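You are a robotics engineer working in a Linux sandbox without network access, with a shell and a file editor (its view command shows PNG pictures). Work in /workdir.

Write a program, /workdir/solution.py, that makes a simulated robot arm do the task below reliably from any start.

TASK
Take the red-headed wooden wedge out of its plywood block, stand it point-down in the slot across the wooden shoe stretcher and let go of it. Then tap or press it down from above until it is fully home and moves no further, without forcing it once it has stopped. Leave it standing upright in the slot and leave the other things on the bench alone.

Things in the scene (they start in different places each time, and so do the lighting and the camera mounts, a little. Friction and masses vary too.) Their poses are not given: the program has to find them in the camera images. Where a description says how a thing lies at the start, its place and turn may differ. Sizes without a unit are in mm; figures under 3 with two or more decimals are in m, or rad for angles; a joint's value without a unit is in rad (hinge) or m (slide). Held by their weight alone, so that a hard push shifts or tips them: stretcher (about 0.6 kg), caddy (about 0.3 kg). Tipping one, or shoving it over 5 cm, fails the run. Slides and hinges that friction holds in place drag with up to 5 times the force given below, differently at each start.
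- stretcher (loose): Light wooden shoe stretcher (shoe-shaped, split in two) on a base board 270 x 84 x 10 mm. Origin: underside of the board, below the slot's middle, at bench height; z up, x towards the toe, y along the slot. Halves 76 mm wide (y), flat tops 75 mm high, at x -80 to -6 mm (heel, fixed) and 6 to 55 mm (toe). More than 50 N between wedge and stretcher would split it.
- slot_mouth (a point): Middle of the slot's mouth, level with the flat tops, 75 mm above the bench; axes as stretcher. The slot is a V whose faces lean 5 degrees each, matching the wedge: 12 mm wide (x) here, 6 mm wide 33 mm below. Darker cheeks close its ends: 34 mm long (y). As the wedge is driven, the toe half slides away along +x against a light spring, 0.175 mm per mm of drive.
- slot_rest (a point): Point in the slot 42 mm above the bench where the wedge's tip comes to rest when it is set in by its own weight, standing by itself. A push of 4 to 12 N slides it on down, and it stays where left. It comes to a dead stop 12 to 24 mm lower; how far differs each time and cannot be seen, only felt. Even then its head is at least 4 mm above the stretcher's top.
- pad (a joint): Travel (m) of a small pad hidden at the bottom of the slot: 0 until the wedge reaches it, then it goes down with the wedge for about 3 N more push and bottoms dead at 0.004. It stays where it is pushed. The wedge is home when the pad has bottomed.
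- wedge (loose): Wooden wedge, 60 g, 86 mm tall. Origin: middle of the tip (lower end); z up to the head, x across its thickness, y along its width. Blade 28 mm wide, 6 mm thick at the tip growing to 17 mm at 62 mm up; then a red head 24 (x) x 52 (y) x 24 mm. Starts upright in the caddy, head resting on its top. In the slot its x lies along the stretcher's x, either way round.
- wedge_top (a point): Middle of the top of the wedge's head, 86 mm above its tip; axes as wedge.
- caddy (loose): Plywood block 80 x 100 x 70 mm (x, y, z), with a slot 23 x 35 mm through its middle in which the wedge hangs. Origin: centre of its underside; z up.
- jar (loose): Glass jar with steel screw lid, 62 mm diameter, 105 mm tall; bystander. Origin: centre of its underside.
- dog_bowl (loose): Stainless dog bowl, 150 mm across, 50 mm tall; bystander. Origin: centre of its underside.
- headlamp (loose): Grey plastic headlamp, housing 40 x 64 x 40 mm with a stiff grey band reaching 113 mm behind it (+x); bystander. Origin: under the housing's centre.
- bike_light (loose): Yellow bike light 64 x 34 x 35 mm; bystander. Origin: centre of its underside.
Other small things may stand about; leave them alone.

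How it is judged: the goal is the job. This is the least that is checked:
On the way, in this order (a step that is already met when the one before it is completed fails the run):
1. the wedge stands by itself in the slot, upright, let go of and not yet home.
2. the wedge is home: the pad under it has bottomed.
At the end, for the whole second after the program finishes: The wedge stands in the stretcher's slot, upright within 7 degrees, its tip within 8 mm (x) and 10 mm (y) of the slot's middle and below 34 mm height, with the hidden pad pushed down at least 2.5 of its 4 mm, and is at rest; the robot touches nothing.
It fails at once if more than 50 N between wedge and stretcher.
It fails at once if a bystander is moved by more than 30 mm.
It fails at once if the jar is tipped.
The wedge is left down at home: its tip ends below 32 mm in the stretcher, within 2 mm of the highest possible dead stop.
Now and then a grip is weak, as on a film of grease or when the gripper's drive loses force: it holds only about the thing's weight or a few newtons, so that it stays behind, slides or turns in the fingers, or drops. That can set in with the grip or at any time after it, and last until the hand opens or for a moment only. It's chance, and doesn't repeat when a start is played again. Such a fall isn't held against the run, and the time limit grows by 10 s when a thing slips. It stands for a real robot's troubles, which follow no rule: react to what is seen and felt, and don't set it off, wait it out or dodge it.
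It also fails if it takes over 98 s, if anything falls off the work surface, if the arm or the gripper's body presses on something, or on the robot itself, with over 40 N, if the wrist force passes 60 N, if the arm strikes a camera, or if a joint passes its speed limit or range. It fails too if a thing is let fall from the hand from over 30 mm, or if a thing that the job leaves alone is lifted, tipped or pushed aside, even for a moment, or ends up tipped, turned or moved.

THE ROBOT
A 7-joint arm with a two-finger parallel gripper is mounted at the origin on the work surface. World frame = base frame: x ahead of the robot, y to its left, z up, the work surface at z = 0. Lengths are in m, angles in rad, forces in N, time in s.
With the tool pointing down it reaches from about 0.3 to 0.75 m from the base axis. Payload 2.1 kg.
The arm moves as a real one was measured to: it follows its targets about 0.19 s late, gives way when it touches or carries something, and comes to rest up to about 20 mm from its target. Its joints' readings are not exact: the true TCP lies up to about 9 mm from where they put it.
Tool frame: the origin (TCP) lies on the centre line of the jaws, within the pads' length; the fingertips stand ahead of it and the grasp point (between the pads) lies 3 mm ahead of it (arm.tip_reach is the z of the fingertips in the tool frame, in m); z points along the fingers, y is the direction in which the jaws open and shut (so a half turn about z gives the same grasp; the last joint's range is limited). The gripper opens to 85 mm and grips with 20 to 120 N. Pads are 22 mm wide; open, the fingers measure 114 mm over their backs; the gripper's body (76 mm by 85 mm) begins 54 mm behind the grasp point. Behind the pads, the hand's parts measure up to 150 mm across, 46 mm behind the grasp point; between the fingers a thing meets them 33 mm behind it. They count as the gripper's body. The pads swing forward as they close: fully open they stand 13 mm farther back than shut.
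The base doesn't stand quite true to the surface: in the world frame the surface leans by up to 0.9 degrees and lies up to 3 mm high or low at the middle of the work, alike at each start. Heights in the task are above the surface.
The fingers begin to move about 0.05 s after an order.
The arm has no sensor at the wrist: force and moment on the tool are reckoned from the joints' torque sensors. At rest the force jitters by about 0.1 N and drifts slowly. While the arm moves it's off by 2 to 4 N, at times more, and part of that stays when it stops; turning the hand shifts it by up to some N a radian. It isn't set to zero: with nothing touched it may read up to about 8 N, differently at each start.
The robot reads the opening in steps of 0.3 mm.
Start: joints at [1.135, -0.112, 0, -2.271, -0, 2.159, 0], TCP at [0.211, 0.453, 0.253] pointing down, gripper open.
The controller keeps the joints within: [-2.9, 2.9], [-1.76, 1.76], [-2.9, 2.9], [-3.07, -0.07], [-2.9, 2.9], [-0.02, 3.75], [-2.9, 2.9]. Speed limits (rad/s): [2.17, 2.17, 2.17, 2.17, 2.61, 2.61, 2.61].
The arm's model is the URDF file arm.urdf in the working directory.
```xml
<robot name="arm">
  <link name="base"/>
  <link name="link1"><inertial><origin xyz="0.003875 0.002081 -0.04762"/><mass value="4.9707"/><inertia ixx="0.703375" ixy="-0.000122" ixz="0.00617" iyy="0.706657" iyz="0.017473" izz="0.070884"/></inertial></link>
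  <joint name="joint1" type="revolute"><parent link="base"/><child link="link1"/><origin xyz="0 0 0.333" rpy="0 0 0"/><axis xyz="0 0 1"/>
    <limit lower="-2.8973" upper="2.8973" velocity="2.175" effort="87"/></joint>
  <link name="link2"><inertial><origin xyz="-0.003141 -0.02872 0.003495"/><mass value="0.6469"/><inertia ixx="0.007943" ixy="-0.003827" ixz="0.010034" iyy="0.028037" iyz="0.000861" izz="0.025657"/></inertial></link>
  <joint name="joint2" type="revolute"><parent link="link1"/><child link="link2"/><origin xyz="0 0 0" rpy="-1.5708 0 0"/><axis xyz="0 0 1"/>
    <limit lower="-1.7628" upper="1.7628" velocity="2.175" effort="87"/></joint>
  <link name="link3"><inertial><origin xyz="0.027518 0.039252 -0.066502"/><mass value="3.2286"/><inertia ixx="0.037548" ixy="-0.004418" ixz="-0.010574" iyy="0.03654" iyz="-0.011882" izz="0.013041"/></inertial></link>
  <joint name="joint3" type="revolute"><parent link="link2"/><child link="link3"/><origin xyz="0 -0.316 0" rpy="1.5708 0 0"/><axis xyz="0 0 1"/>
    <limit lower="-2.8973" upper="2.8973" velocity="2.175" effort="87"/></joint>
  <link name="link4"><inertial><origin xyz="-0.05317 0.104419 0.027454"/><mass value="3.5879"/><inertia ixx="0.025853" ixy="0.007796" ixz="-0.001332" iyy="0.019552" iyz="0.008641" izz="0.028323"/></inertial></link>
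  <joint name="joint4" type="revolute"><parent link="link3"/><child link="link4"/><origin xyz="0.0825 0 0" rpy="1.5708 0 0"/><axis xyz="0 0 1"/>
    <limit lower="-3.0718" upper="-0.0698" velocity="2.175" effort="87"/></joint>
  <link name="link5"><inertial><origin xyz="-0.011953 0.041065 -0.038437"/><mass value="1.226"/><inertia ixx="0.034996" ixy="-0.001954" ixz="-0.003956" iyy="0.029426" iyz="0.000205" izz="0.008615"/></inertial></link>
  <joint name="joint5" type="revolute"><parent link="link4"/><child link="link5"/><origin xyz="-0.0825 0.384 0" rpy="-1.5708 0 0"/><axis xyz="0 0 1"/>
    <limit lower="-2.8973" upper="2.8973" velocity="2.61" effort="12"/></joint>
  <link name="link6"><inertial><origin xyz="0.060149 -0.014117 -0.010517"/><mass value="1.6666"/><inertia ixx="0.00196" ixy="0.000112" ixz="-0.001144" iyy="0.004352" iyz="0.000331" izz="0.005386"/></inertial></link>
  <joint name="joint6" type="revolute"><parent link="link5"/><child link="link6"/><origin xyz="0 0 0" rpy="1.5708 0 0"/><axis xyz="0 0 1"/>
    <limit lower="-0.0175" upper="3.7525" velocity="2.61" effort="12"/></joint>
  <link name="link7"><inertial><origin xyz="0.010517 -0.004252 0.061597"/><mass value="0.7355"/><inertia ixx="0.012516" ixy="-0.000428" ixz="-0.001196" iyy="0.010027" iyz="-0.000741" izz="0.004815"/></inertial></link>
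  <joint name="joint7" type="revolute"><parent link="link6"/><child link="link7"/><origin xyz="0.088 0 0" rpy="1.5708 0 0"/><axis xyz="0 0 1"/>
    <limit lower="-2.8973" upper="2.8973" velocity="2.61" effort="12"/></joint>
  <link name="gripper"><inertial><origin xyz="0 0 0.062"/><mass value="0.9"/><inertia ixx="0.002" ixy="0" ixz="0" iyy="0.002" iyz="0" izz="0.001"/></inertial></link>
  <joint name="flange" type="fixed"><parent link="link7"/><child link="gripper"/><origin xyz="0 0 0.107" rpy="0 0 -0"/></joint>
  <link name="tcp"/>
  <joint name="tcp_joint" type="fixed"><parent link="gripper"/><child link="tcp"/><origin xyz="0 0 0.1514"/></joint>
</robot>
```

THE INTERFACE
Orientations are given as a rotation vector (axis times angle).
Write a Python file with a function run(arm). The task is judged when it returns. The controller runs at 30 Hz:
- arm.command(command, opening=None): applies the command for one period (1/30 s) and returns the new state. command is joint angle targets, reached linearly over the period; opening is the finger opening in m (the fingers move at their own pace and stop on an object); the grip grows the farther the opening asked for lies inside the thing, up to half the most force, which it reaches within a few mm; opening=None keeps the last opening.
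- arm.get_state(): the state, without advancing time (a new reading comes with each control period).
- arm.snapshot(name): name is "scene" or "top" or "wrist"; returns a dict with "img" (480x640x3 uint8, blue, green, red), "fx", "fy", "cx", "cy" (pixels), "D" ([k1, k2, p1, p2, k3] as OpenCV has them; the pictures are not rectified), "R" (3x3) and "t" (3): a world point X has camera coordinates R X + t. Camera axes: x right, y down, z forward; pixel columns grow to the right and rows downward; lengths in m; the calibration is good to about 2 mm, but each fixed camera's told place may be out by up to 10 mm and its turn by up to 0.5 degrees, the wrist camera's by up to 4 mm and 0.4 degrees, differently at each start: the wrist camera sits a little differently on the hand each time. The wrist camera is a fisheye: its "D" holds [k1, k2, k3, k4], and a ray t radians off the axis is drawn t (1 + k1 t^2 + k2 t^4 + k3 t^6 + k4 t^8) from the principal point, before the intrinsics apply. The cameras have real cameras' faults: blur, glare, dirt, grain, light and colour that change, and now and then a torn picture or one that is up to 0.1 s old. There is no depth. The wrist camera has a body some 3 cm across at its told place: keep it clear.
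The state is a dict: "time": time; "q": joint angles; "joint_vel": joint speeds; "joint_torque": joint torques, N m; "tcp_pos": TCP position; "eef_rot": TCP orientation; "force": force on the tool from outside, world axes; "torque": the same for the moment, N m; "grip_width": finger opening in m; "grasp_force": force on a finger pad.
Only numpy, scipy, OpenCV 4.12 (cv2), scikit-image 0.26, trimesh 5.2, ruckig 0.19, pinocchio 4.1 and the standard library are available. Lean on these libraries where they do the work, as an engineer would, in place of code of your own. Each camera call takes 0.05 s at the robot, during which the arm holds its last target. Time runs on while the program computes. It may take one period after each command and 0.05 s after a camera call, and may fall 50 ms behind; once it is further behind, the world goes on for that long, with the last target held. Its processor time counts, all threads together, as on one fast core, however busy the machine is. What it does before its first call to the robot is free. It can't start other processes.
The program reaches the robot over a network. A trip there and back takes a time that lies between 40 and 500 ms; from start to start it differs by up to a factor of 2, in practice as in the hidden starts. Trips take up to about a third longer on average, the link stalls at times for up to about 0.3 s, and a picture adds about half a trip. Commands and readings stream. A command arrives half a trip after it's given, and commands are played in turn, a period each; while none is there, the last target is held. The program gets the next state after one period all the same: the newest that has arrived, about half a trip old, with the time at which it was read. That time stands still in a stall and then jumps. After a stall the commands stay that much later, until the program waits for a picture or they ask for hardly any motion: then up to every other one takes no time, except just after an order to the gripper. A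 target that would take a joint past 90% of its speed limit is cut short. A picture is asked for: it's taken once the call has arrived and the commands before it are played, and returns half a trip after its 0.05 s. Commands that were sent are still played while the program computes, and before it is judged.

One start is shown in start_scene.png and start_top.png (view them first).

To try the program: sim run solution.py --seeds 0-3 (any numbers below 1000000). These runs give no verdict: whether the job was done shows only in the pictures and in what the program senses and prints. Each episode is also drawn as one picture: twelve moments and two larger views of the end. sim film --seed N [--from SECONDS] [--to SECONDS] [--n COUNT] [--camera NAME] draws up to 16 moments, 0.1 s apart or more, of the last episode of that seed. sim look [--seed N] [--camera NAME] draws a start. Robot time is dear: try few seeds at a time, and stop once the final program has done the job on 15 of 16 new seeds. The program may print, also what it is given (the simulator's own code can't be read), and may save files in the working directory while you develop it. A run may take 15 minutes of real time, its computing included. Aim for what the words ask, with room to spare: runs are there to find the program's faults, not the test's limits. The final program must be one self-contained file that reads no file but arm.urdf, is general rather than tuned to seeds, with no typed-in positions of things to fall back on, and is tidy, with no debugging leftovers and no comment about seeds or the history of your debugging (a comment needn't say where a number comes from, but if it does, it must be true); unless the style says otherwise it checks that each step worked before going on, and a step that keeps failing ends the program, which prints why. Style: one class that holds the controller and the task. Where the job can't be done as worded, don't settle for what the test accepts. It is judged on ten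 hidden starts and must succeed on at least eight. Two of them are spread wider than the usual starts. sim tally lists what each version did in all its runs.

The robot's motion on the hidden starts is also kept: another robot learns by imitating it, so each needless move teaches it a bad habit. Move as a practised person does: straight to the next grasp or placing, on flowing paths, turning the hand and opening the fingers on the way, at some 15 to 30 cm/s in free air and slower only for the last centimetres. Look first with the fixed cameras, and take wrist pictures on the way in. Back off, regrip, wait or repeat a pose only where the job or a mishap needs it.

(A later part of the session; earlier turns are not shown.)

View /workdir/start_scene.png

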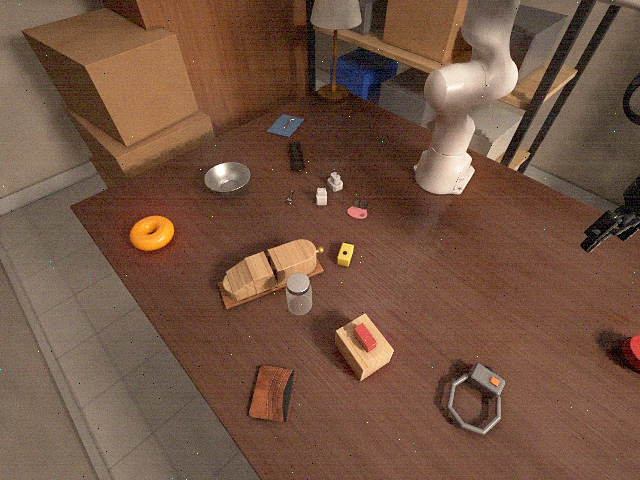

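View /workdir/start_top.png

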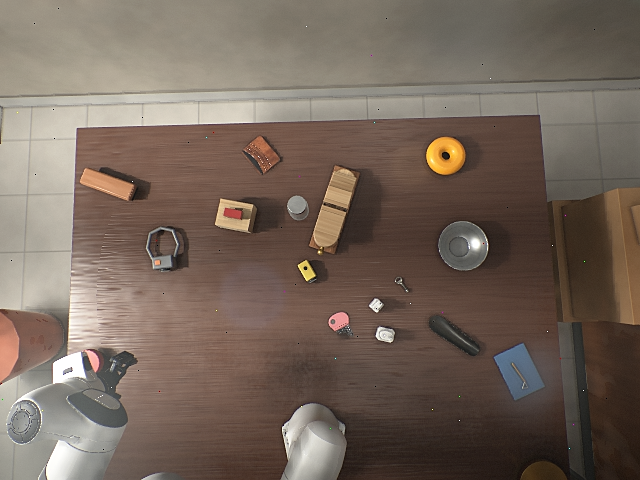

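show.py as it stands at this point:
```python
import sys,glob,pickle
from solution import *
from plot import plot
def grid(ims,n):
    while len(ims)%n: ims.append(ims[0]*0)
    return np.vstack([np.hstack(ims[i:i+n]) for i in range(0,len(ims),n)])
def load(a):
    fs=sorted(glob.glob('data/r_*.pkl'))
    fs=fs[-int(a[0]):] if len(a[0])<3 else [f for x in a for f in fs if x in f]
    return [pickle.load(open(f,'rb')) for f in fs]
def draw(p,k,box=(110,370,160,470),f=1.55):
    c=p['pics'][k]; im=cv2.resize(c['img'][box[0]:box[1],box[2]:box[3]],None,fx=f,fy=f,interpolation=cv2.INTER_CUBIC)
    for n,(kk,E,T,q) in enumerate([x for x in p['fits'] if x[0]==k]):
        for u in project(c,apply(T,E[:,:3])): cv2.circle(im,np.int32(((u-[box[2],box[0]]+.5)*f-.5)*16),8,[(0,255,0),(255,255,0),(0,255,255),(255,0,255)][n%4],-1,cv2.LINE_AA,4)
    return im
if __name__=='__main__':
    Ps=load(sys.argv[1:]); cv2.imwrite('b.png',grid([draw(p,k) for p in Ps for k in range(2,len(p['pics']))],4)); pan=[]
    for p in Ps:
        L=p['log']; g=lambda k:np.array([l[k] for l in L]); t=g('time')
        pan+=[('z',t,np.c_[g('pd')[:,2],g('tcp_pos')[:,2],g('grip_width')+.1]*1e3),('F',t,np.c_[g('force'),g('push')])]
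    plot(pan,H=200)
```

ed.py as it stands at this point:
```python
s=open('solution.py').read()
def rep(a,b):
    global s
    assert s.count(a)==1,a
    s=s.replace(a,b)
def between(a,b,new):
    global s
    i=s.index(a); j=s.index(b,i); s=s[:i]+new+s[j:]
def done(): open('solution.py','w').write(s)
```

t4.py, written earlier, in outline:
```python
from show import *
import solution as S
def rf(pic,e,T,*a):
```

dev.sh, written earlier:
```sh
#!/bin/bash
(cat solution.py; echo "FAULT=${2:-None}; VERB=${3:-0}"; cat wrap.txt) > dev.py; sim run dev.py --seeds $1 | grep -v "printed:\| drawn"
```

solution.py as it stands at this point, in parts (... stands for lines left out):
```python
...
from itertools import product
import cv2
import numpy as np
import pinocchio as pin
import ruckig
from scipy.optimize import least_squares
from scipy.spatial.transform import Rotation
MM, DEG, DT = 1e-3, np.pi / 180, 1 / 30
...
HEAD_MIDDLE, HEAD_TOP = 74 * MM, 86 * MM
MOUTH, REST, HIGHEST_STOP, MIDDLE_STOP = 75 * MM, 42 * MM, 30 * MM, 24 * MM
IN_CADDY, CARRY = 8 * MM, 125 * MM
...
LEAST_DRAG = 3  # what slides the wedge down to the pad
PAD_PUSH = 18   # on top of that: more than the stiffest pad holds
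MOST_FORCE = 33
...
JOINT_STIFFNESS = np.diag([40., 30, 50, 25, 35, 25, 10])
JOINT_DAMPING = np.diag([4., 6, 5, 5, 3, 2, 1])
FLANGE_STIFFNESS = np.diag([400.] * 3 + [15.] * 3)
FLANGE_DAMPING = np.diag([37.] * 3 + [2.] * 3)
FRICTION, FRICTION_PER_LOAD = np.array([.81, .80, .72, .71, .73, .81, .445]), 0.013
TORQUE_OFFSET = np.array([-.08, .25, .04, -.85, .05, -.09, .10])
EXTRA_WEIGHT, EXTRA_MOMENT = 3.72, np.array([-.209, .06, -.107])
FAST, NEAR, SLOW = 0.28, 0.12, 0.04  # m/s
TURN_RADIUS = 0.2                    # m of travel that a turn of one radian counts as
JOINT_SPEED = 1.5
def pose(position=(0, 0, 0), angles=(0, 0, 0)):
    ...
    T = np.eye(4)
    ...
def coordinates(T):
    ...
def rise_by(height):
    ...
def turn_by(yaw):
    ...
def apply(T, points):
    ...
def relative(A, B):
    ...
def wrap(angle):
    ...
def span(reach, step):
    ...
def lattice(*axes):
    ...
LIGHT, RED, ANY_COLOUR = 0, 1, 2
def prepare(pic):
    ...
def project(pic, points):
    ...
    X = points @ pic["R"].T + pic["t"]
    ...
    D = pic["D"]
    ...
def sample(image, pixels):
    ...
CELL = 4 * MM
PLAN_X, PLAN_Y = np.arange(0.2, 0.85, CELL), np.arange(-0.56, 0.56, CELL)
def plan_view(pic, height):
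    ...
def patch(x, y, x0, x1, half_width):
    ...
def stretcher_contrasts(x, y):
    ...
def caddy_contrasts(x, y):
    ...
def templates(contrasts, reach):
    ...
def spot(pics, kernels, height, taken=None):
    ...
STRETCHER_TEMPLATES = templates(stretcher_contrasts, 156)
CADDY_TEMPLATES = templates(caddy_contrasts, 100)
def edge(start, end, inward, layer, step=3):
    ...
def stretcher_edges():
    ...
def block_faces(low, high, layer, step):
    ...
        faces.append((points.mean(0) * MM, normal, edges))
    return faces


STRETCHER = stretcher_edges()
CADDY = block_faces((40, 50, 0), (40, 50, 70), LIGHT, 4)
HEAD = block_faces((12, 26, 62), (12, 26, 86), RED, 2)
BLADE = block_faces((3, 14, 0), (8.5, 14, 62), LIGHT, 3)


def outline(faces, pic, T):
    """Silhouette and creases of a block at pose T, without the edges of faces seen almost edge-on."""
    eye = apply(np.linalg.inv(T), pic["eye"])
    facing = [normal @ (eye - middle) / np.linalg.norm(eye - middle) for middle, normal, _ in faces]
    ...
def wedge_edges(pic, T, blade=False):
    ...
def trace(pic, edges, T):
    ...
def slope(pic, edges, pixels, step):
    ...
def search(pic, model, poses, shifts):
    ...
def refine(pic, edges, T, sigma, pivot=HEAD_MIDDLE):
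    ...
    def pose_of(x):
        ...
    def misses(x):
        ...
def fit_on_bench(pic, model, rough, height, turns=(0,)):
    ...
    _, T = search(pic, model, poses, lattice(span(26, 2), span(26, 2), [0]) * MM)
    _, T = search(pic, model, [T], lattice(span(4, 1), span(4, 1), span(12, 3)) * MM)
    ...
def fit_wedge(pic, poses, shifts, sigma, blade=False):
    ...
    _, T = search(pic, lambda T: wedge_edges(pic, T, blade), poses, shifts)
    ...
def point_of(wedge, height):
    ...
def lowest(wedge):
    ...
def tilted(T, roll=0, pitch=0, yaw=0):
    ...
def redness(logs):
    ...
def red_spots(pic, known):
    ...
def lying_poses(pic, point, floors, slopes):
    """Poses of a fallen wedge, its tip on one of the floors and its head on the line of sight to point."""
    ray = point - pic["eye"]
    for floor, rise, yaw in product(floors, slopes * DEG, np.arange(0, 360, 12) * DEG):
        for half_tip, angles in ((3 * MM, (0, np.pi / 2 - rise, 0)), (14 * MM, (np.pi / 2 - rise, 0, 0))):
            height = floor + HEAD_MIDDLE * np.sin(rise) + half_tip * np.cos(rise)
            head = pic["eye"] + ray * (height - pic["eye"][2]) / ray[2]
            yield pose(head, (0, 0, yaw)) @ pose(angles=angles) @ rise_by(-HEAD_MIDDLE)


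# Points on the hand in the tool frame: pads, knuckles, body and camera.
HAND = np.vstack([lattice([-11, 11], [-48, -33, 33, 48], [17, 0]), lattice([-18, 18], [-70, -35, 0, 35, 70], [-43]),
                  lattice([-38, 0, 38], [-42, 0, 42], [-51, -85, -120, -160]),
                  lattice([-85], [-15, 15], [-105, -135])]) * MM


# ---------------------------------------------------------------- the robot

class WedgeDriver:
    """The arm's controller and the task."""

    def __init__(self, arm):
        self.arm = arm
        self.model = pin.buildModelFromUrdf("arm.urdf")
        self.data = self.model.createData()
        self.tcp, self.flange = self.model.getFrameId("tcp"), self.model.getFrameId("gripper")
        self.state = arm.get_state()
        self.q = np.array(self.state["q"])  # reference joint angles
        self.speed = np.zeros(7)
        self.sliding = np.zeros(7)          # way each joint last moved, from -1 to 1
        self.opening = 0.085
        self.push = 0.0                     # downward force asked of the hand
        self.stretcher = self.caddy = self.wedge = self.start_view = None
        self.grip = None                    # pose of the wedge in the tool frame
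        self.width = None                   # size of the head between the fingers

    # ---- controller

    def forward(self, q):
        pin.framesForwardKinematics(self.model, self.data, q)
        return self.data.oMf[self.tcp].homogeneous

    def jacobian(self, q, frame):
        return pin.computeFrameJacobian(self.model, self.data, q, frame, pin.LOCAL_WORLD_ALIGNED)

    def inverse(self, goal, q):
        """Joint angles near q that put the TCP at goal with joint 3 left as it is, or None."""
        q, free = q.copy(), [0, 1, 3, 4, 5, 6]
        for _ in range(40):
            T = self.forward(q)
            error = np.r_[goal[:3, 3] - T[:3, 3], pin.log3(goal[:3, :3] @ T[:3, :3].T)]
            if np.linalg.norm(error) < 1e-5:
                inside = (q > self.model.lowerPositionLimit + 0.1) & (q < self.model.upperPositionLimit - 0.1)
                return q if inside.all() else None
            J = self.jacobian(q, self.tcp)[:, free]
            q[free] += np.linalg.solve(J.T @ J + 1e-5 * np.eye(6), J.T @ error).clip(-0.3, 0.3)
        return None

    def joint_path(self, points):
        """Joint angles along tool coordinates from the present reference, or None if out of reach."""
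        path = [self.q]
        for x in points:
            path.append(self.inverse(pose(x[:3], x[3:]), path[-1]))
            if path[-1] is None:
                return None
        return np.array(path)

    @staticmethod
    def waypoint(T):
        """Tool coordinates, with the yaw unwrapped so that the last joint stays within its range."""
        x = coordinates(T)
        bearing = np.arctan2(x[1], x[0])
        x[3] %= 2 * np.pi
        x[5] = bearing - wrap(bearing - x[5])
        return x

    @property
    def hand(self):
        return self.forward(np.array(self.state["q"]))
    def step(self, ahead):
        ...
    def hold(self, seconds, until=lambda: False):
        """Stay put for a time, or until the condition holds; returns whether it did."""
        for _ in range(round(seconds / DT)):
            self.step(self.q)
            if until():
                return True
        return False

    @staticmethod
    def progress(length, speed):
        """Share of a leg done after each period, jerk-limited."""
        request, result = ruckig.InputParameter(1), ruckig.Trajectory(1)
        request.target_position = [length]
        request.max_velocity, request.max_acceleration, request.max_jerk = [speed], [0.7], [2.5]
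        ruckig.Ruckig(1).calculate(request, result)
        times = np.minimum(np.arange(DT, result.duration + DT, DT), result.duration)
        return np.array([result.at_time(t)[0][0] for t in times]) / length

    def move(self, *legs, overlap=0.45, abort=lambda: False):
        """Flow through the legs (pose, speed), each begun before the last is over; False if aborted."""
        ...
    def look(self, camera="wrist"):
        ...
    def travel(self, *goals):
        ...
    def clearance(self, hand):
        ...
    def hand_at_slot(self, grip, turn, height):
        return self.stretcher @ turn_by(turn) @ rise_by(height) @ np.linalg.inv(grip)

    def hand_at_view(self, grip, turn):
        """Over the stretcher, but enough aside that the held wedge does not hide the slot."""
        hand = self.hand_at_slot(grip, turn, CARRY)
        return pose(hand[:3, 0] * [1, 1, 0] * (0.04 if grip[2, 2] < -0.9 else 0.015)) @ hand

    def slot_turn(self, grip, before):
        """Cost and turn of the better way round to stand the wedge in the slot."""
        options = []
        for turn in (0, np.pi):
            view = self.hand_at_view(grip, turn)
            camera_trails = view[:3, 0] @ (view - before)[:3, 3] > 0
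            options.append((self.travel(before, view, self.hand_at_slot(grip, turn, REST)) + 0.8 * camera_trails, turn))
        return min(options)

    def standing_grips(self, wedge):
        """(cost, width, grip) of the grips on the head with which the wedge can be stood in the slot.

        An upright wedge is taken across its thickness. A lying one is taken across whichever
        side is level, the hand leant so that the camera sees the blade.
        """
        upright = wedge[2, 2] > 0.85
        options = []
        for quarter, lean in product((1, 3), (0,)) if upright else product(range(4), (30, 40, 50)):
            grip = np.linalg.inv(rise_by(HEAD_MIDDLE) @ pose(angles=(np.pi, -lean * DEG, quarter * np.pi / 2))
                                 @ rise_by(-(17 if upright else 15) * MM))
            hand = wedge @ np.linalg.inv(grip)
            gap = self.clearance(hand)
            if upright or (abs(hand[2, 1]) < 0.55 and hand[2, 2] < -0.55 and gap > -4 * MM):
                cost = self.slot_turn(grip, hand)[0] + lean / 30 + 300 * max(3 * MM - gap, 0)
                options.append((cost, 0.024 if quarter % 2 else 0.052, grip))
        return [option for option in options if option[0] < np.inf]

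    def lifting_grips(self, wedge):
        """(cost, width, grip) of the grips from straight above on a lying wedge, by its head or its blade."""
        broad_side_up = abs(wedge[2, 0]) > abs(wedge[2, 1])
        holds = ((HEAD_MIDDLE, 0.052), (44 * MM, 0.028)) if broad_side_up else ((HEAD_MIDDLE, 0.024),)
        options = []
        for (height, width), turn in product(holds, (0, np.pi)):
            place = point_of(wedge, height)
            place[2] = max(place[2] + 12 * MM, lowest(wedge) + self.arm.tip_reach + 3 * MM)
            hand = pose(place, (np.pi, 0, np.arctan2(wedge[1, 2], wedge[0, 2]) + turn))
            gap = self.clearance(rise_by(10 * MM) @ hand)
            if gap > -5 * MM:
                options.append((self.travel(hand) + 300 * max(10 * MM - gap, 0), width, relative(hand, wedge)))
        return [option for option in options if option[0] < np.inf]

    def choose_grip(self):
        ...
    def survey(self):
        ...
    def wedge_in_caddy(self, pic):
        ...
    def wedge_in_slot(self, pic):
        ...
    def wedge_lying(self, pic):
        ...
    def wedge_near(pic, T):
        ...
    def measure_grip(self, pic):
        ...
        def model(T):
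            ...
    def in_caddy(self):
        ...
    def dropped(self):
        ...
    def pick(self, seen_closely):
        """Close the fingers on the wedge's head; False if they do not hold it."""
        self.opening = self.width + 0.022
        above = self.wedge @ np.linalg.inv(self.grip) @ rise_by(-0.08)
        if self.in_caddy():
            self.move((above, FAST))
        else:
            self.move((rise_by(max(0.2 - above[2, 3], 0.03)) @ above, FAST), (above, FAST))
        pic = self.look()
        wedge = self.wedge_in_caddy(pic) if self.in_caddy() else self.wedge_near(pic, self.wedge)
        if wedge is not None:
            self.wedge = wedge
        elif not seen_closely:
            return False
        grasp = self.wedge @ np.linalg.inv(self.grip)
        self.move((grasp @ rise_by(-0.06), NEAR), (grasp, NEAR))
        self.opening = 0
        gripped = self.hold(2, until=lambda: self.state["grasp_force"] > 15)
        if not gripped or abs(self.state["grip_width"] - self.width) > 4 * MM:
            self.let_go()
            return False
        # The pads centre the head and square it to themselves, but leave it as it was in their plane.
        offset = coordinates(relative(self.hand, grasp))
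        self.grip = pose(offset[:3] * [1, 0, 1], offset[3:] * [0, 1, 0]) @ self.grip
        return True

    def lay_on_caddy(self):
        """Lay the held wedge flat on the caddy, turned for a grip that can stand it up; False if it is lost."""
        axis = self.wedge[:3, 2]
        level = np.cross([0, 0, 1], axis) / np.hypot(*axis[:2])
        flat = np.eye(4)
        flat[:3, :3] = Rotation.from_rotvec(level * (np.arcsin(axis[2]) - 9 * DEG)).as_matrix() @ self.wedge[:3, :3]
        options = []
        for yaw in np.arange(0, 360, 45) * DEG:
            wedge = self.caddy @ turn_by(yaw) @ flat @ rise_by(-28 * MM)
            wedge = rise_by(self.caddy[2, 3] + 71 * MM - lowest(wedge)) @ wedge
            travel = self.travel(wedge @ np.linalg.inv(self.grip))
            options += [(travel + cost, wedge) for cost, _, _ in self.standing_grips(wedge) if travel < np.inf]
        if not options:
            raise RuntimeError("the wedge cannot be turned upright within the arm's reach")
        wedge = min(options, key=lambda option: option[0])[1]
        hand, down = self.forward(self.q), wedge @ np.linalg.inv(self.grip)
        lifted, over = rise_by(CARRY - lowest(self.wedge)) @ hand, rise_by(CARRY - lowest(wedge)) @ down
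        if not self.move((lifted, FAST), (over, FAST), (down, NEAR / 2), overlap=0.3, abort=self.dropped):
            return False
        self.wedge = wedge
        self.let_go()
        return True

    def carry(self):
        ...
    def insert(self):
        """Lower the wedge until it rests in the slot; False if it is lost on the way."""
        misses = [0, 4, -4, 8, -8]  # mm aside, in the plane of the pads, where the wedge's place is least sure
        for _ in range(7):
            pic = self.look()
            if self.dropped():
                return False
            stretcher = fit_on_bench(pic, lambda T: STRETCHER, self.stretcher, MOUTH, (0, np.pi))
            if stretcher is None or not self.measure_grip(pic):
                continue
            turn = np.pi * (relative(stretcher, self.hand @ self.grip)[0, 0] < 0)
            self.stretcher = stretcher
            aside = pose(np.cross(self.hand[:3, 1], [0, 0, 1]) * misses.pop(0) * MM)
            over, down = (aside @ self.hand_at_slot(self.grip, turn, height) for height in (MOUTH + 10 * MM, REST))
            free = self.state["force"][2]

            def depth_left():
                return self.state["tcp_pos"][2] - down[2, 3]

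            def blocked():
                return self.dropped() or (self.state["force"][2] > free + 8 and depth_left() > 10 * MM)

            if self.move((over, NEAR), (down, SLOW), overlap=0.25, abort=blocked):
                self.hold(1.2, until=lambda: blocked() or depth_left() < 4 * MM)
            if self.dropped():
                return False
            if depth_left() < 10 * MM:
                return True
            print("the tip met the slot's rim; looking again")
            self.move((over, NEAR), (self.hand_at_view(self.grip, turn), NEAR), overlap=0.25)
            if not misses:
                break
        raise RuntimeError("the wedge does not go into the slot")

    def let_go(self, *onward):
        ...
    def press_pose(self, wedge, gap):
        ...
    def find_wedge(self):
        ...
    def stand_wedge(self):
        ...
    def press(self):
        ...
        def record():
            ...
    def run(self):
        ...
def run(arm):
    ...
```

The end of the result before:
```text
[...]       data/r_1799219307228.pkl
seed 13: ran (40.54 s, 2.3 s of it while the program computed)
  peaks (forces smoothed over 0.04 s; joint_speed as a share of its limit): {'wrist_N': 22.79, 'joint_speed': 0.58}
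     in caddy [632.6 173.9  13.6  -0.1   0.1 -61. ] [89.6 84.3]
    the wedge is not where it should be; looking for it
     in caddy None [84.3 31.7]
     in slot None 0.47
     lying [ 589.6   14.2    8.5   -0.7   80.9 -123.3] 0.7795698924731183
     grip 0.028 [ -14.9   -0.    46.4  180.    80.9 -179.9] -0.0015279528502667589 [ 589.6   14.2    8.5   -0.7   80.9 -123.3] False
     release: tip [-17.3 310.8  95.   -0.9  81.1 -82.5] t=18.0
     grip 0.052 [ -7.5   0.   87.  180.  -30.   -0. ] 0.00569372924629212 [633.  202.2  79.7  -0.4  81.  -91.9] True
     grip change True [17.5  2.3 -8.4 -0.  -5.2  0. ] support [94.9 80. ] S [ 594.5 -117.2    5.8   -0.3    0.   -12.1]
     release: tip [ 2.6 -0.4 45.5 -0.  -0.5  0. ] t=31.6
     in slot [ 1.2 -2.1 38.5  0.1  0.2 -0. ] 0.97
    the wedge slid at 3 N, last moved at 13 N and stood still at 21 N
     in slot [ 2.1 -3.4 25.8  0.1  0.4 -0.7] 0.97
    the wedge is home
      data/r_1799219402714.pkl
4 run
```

```bash
cd /workdir; python - <<'E'
from show import *
a,b=load(['9443007','9402714'])
cv2.imwrite('b.png',grid([draw(a,k,(40,400,130,510),1.25) for k in (4,5,6,8)]+[draw(b,k,(40,400,130,510),1.25) for k in (4,5,6,7)],4))
pan=[]
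for p in (a,b):
    L=p['log']; g=lambda k:np.array([l[k] for l in L]); t=g('time')
    pan+=[('z',t,np.c_[g('pd')[:,2],g('tcp_pos')[:,2],g('grip_width')+.1]*1e3),('F',t,np.c_[g('force'),g('push')]),('q',t,g('q'))]
plot(pan,H=200)
E
```

View /workdir/b.png

View /workdir/a.png

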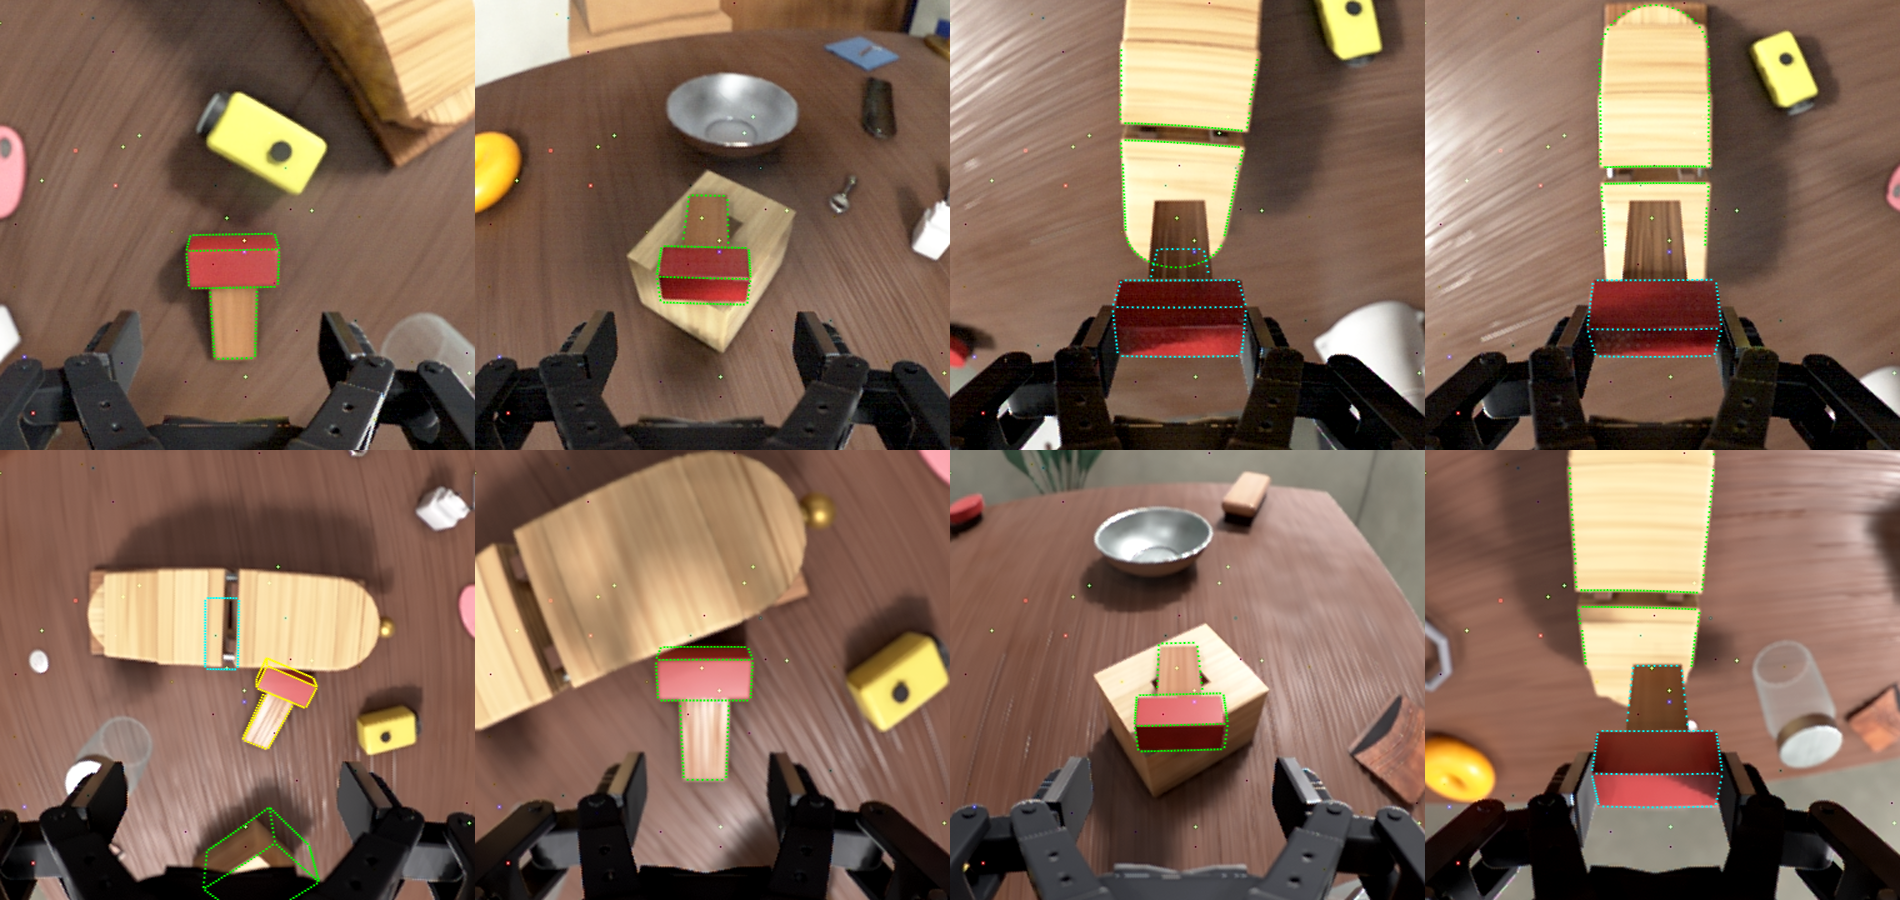

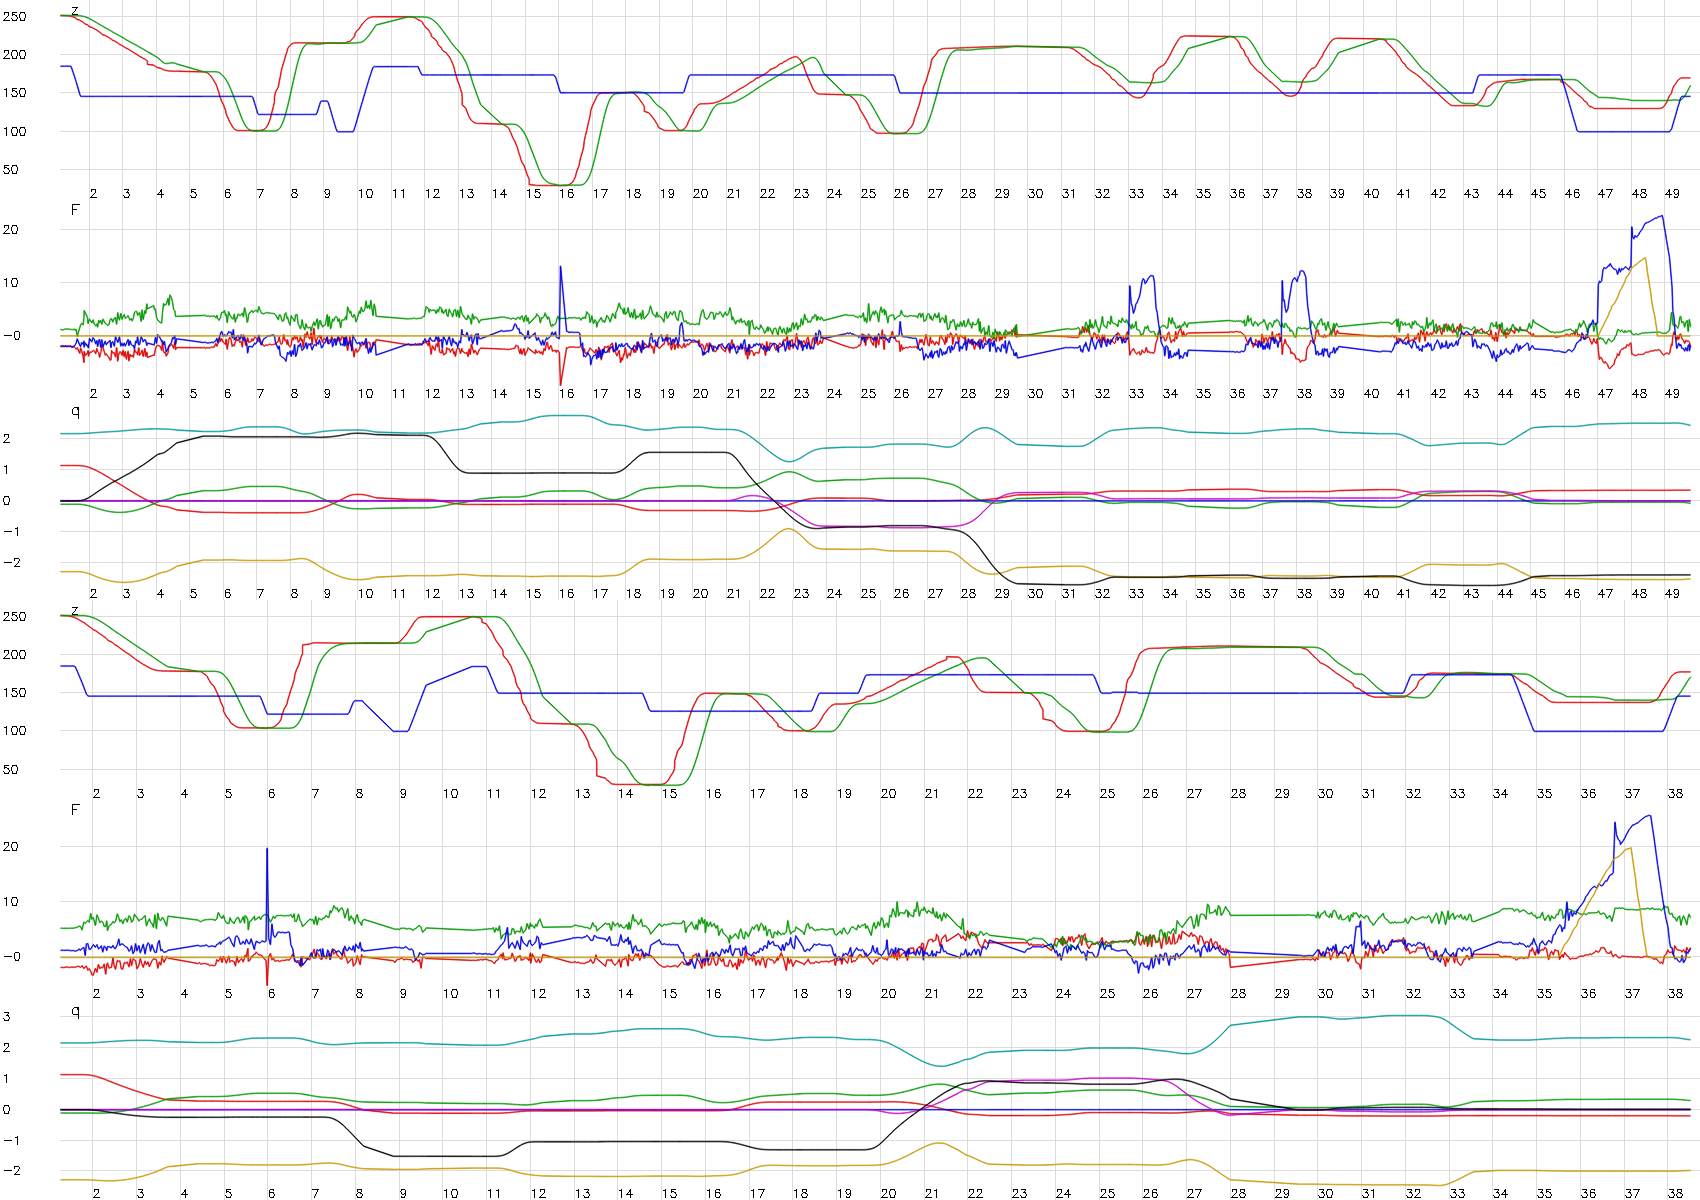

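```bash
cd /workdir; python - <<'E'
from ed import *
rep("(8.5, 14, 62), LIGHT, 3)","(8.5, 14, 62), ANY_COLOUR, 3)")
rep("    def slot_turn(self, grip, before):","    def slot_turn(self, grip, *before):")
rep("(view - before)[:3, 3] > 0\n            options.append((self.travel(before, view, self.hand_at_slot(grip, turn, REST)) + 0.8 * camera_trails, turn))",
    "(view - before[-1])[:3, 3] > 0\n            travel = self.travel(*before, view, self.hand_at_slot(grip, turn, REST))\n            options.append((travel + 0.8 * camera_trails, turn))")
rep("    def standing_grips(self, wedge):","    def standing_grips(self, wedge, *before):")
rep("                cost = self.slot_turn(grip, hand)[0] + lean / 30 + 300 * max(3 * MM - gap, 0)\n","""                way = (hand,) if upright else (*before, *self.approach(hand), hand, rise_by(0.11) @ hand)
                cost = self.slot_turn(grip, *way)[0] + lean / 30 + 300 * max(3 * MM - gap, 0)
""")
rep("    def slot_turn(",'''    @staticmethod
    def approach(grasp):
        """Hand poses on the way to a grasp: clear of everything, and where the picture is taken."""
        near = grasp @ rise_by(-0.08)
        return rise_by(max(0.18 - near[2, 3], 0.02)) @ near, near

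    def slot_turn(''')
between("        above = self.wedge @","        pic = self.look()\n        wedge = self.wedge_in_caddy",'''        clear, near = self.approach(self.wedge @ np.linalg.inv(self.grip))
        self.move(*[(hand, FAST) for hand in ([near] if self.in_caddy() else [clear, near])])
''')
rep('''            travel = self.travel(wedge @ np.linalg.inv(self.grip))
            options += [(travel + cost, wedge) for cost, _, _ in self.standing_grips(wedge) if travel < np.inf]
''','''            options += [(cost, wedge) for cost, _, _ in self.standing_grips(wedge, wedge @ np.linalg.inv(self.grip))]
''')
rep('''        for (height, width), turn in product(holds, (0, np.pi)):''','''        for (height, width), turn in product(holds, (0, np.pi)):  # the second costs a half turn later on''')
rep("options.append((self.travel(hand) + 300 * max(10 * MM - gap, 0), width, relative(hand, wedge)))","cost = self.travel(*self.approach(hand), hand) + turn + 300 * max(10 * MM - gap, 0)\n                options.append((cost, width, relative(hand, wedge)))")
done()
E
cat > t9.py <<'E'
from t4 import *
import time; cv2.setNumThreads(1)
for f,ks in (('9443007',(6,)),('9402714',(7,)),('9068396',(5,))):
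    p=load([f])[0]
    for k in ks:
        c=p['pics'][k]; d=mk(c); g=d.grip; print(d.measure_grip(prepare(dict(c))),d6(relative(g,d.grip)),F[-1][3])
p=load(['8376010'])[0]; P=p['pics']
def tm(n,f): t=time.time(); r=f(); print(n,round(time.time()-t,3)); return r
a=tm('prep',lambda:prepare(dict(P[0]))); b=prepare(dict(P[1])); tm('spot',lambda:(spot([a,b],CADDY_TEMPLATES,.08),spot([a,b],STRETCHER_TEMPLATES,.075)))
d=mk(P[2]); c=prepare(dict(P[2])); tm('choose',d.choose_grip); tm('caddy',lambda:d.wedge_in_caddy(c))
d=mk(P[3]); c=prepare(dict(P[3])); tm('stretcher',lambda:fit_on_bench(c,lambda T:STRETCHER,d.stretcher,MOUTH,(0,np.pi))); tm('grip',lambda:d.measure_grip(c))
d=mk(P[4]); c=prepare(dict(P[4])); tm('slot',lambda:d.wedge_in_slot(c))
E
python t9.py; ./dev.sh 11-12 "(42,10,.04)"
```

```text
True [ 4.3  1.1 -5.5 -0.3 -0.1  0.1] 0.7876712328767124
True [16.4  2.4 -8.3  0.1 -4.7 -0. ] 0.9863013698630136
True [17.2  1.9 -0.6  0.3 -9.7  0. ] 0.8958333333333334
prep 0.025
spot 1.534
choose 0.062
caddy 0.442
stretcher 1.033
grip 1.782
slot 0.169
seed 11: ran (41.86 s, 2.27 s of it while the program computed)
  peaks (forces smoothed over 0.04 s; joint_speed as a share of its limit): {'wrist_N': 22.73, 'joint_speed': 0.58}
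     in caddy [ 584.4 -233.5   10.9   -0.1   -0.   -49.3] [91.  98.9]
    the wedge is not where it should be; looking for it
     in caddy None [46.7 29.8]
     in slot None 0.3
     lying [ 529.7 -118.4    8.3    1.3   81.3  124.8] 0.91005291005291
     grip 0.052 [-11.9   0.   75.8 180.  -81.3  -0.2] 0.009411201416000135 [ 529.7 -118.4    8.3    1.3   81.3  124.8] False
     release: tip [ 290.4 -337.8   98.3    2.    81.1   96. ] t=21.3
     grip 0.052 [ -7.5   0.   87.  180.  -30.   -0. ] 0.010307092101373136 [ 584.1 -260.7   79.     1.4   81.1   75.5] True
     grip change True [ 5.3  1.1 -7.5 -0.2  0.7  0.1] support [93.7 82.2] S [432.5 149.7   2.7  -0.4  -0.7 -24.1]
     release: tip [  -2.1   -0.3   45.9    0.1   -0.2 -180. ] t=33.2
     in slot [-0.5  1.2 40.3 -0.2 -0.1  0.5] 0.91
    the wedge slid at 2 N, last moved at 13 N and stood still at 21 N
     in slot [ 2.   1.8 24.9 -0.2 -1.2  0.3] 0.98
    the wedge is home
      data/r_1799219732707.pkl
seed 12: ran (47.28 s, 2.18 s of it while the program computed)
  peaks (forces smoothed over 0.04 s; joint_speed as a share of its limit): {'wrist_N': 23.7, 'joint_speed': 0.58}
     in caddy [583.7 106.4  12.7  -0.1  -0.1 -20.6] [94.  84.3]
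    the wedge is not where it should be; looking for it
     in caddy None [84.3 35.3]
     in slot None 0.01
     lying [ 461.1  -26.1    8.2   -0.4   81.  -159. ] 0.7005347593582888
     grip 0.028 [ -15.    -0.    46.4 -180.   -81.     0.1] 0.008126305515894511 [ 461.1  -26.1    8.2   -0.4   81.  -159. ] False
     release: tip [ 40.1 346.8  97.1  -0.8  80.9 -68.2] t=20.7
     grip 0.052 [ -7.5   0.   87.  180.  -30.   -0. ] 0.009319860275842008 [582.4 134.9  79.   -0.1  80.9 -87.6] True
     grip change True [ 2.1  0.1 -5.9  0.2  1.5 -0.1] support [100.   97.3] S [ 425.4 -191.1    6.7   -0.4   -0.1  -16.6]
     release: tip [-0.2 -0.4 45.9 -0.   0.1  0.1] t=33.1
     in slot [ 1.2 -1.1 40.3 -0.6 -0.1 -0.1] 1.0
    the wedge slid at 3 N, last moved at 13 N and stood still at 21 N
     in slot [ 2.6 -1.1 24.8 -0.4 -0.3 -0.1] 1.0
    the wedge is home
      data/r_1799219749078.pkl
2 run
```

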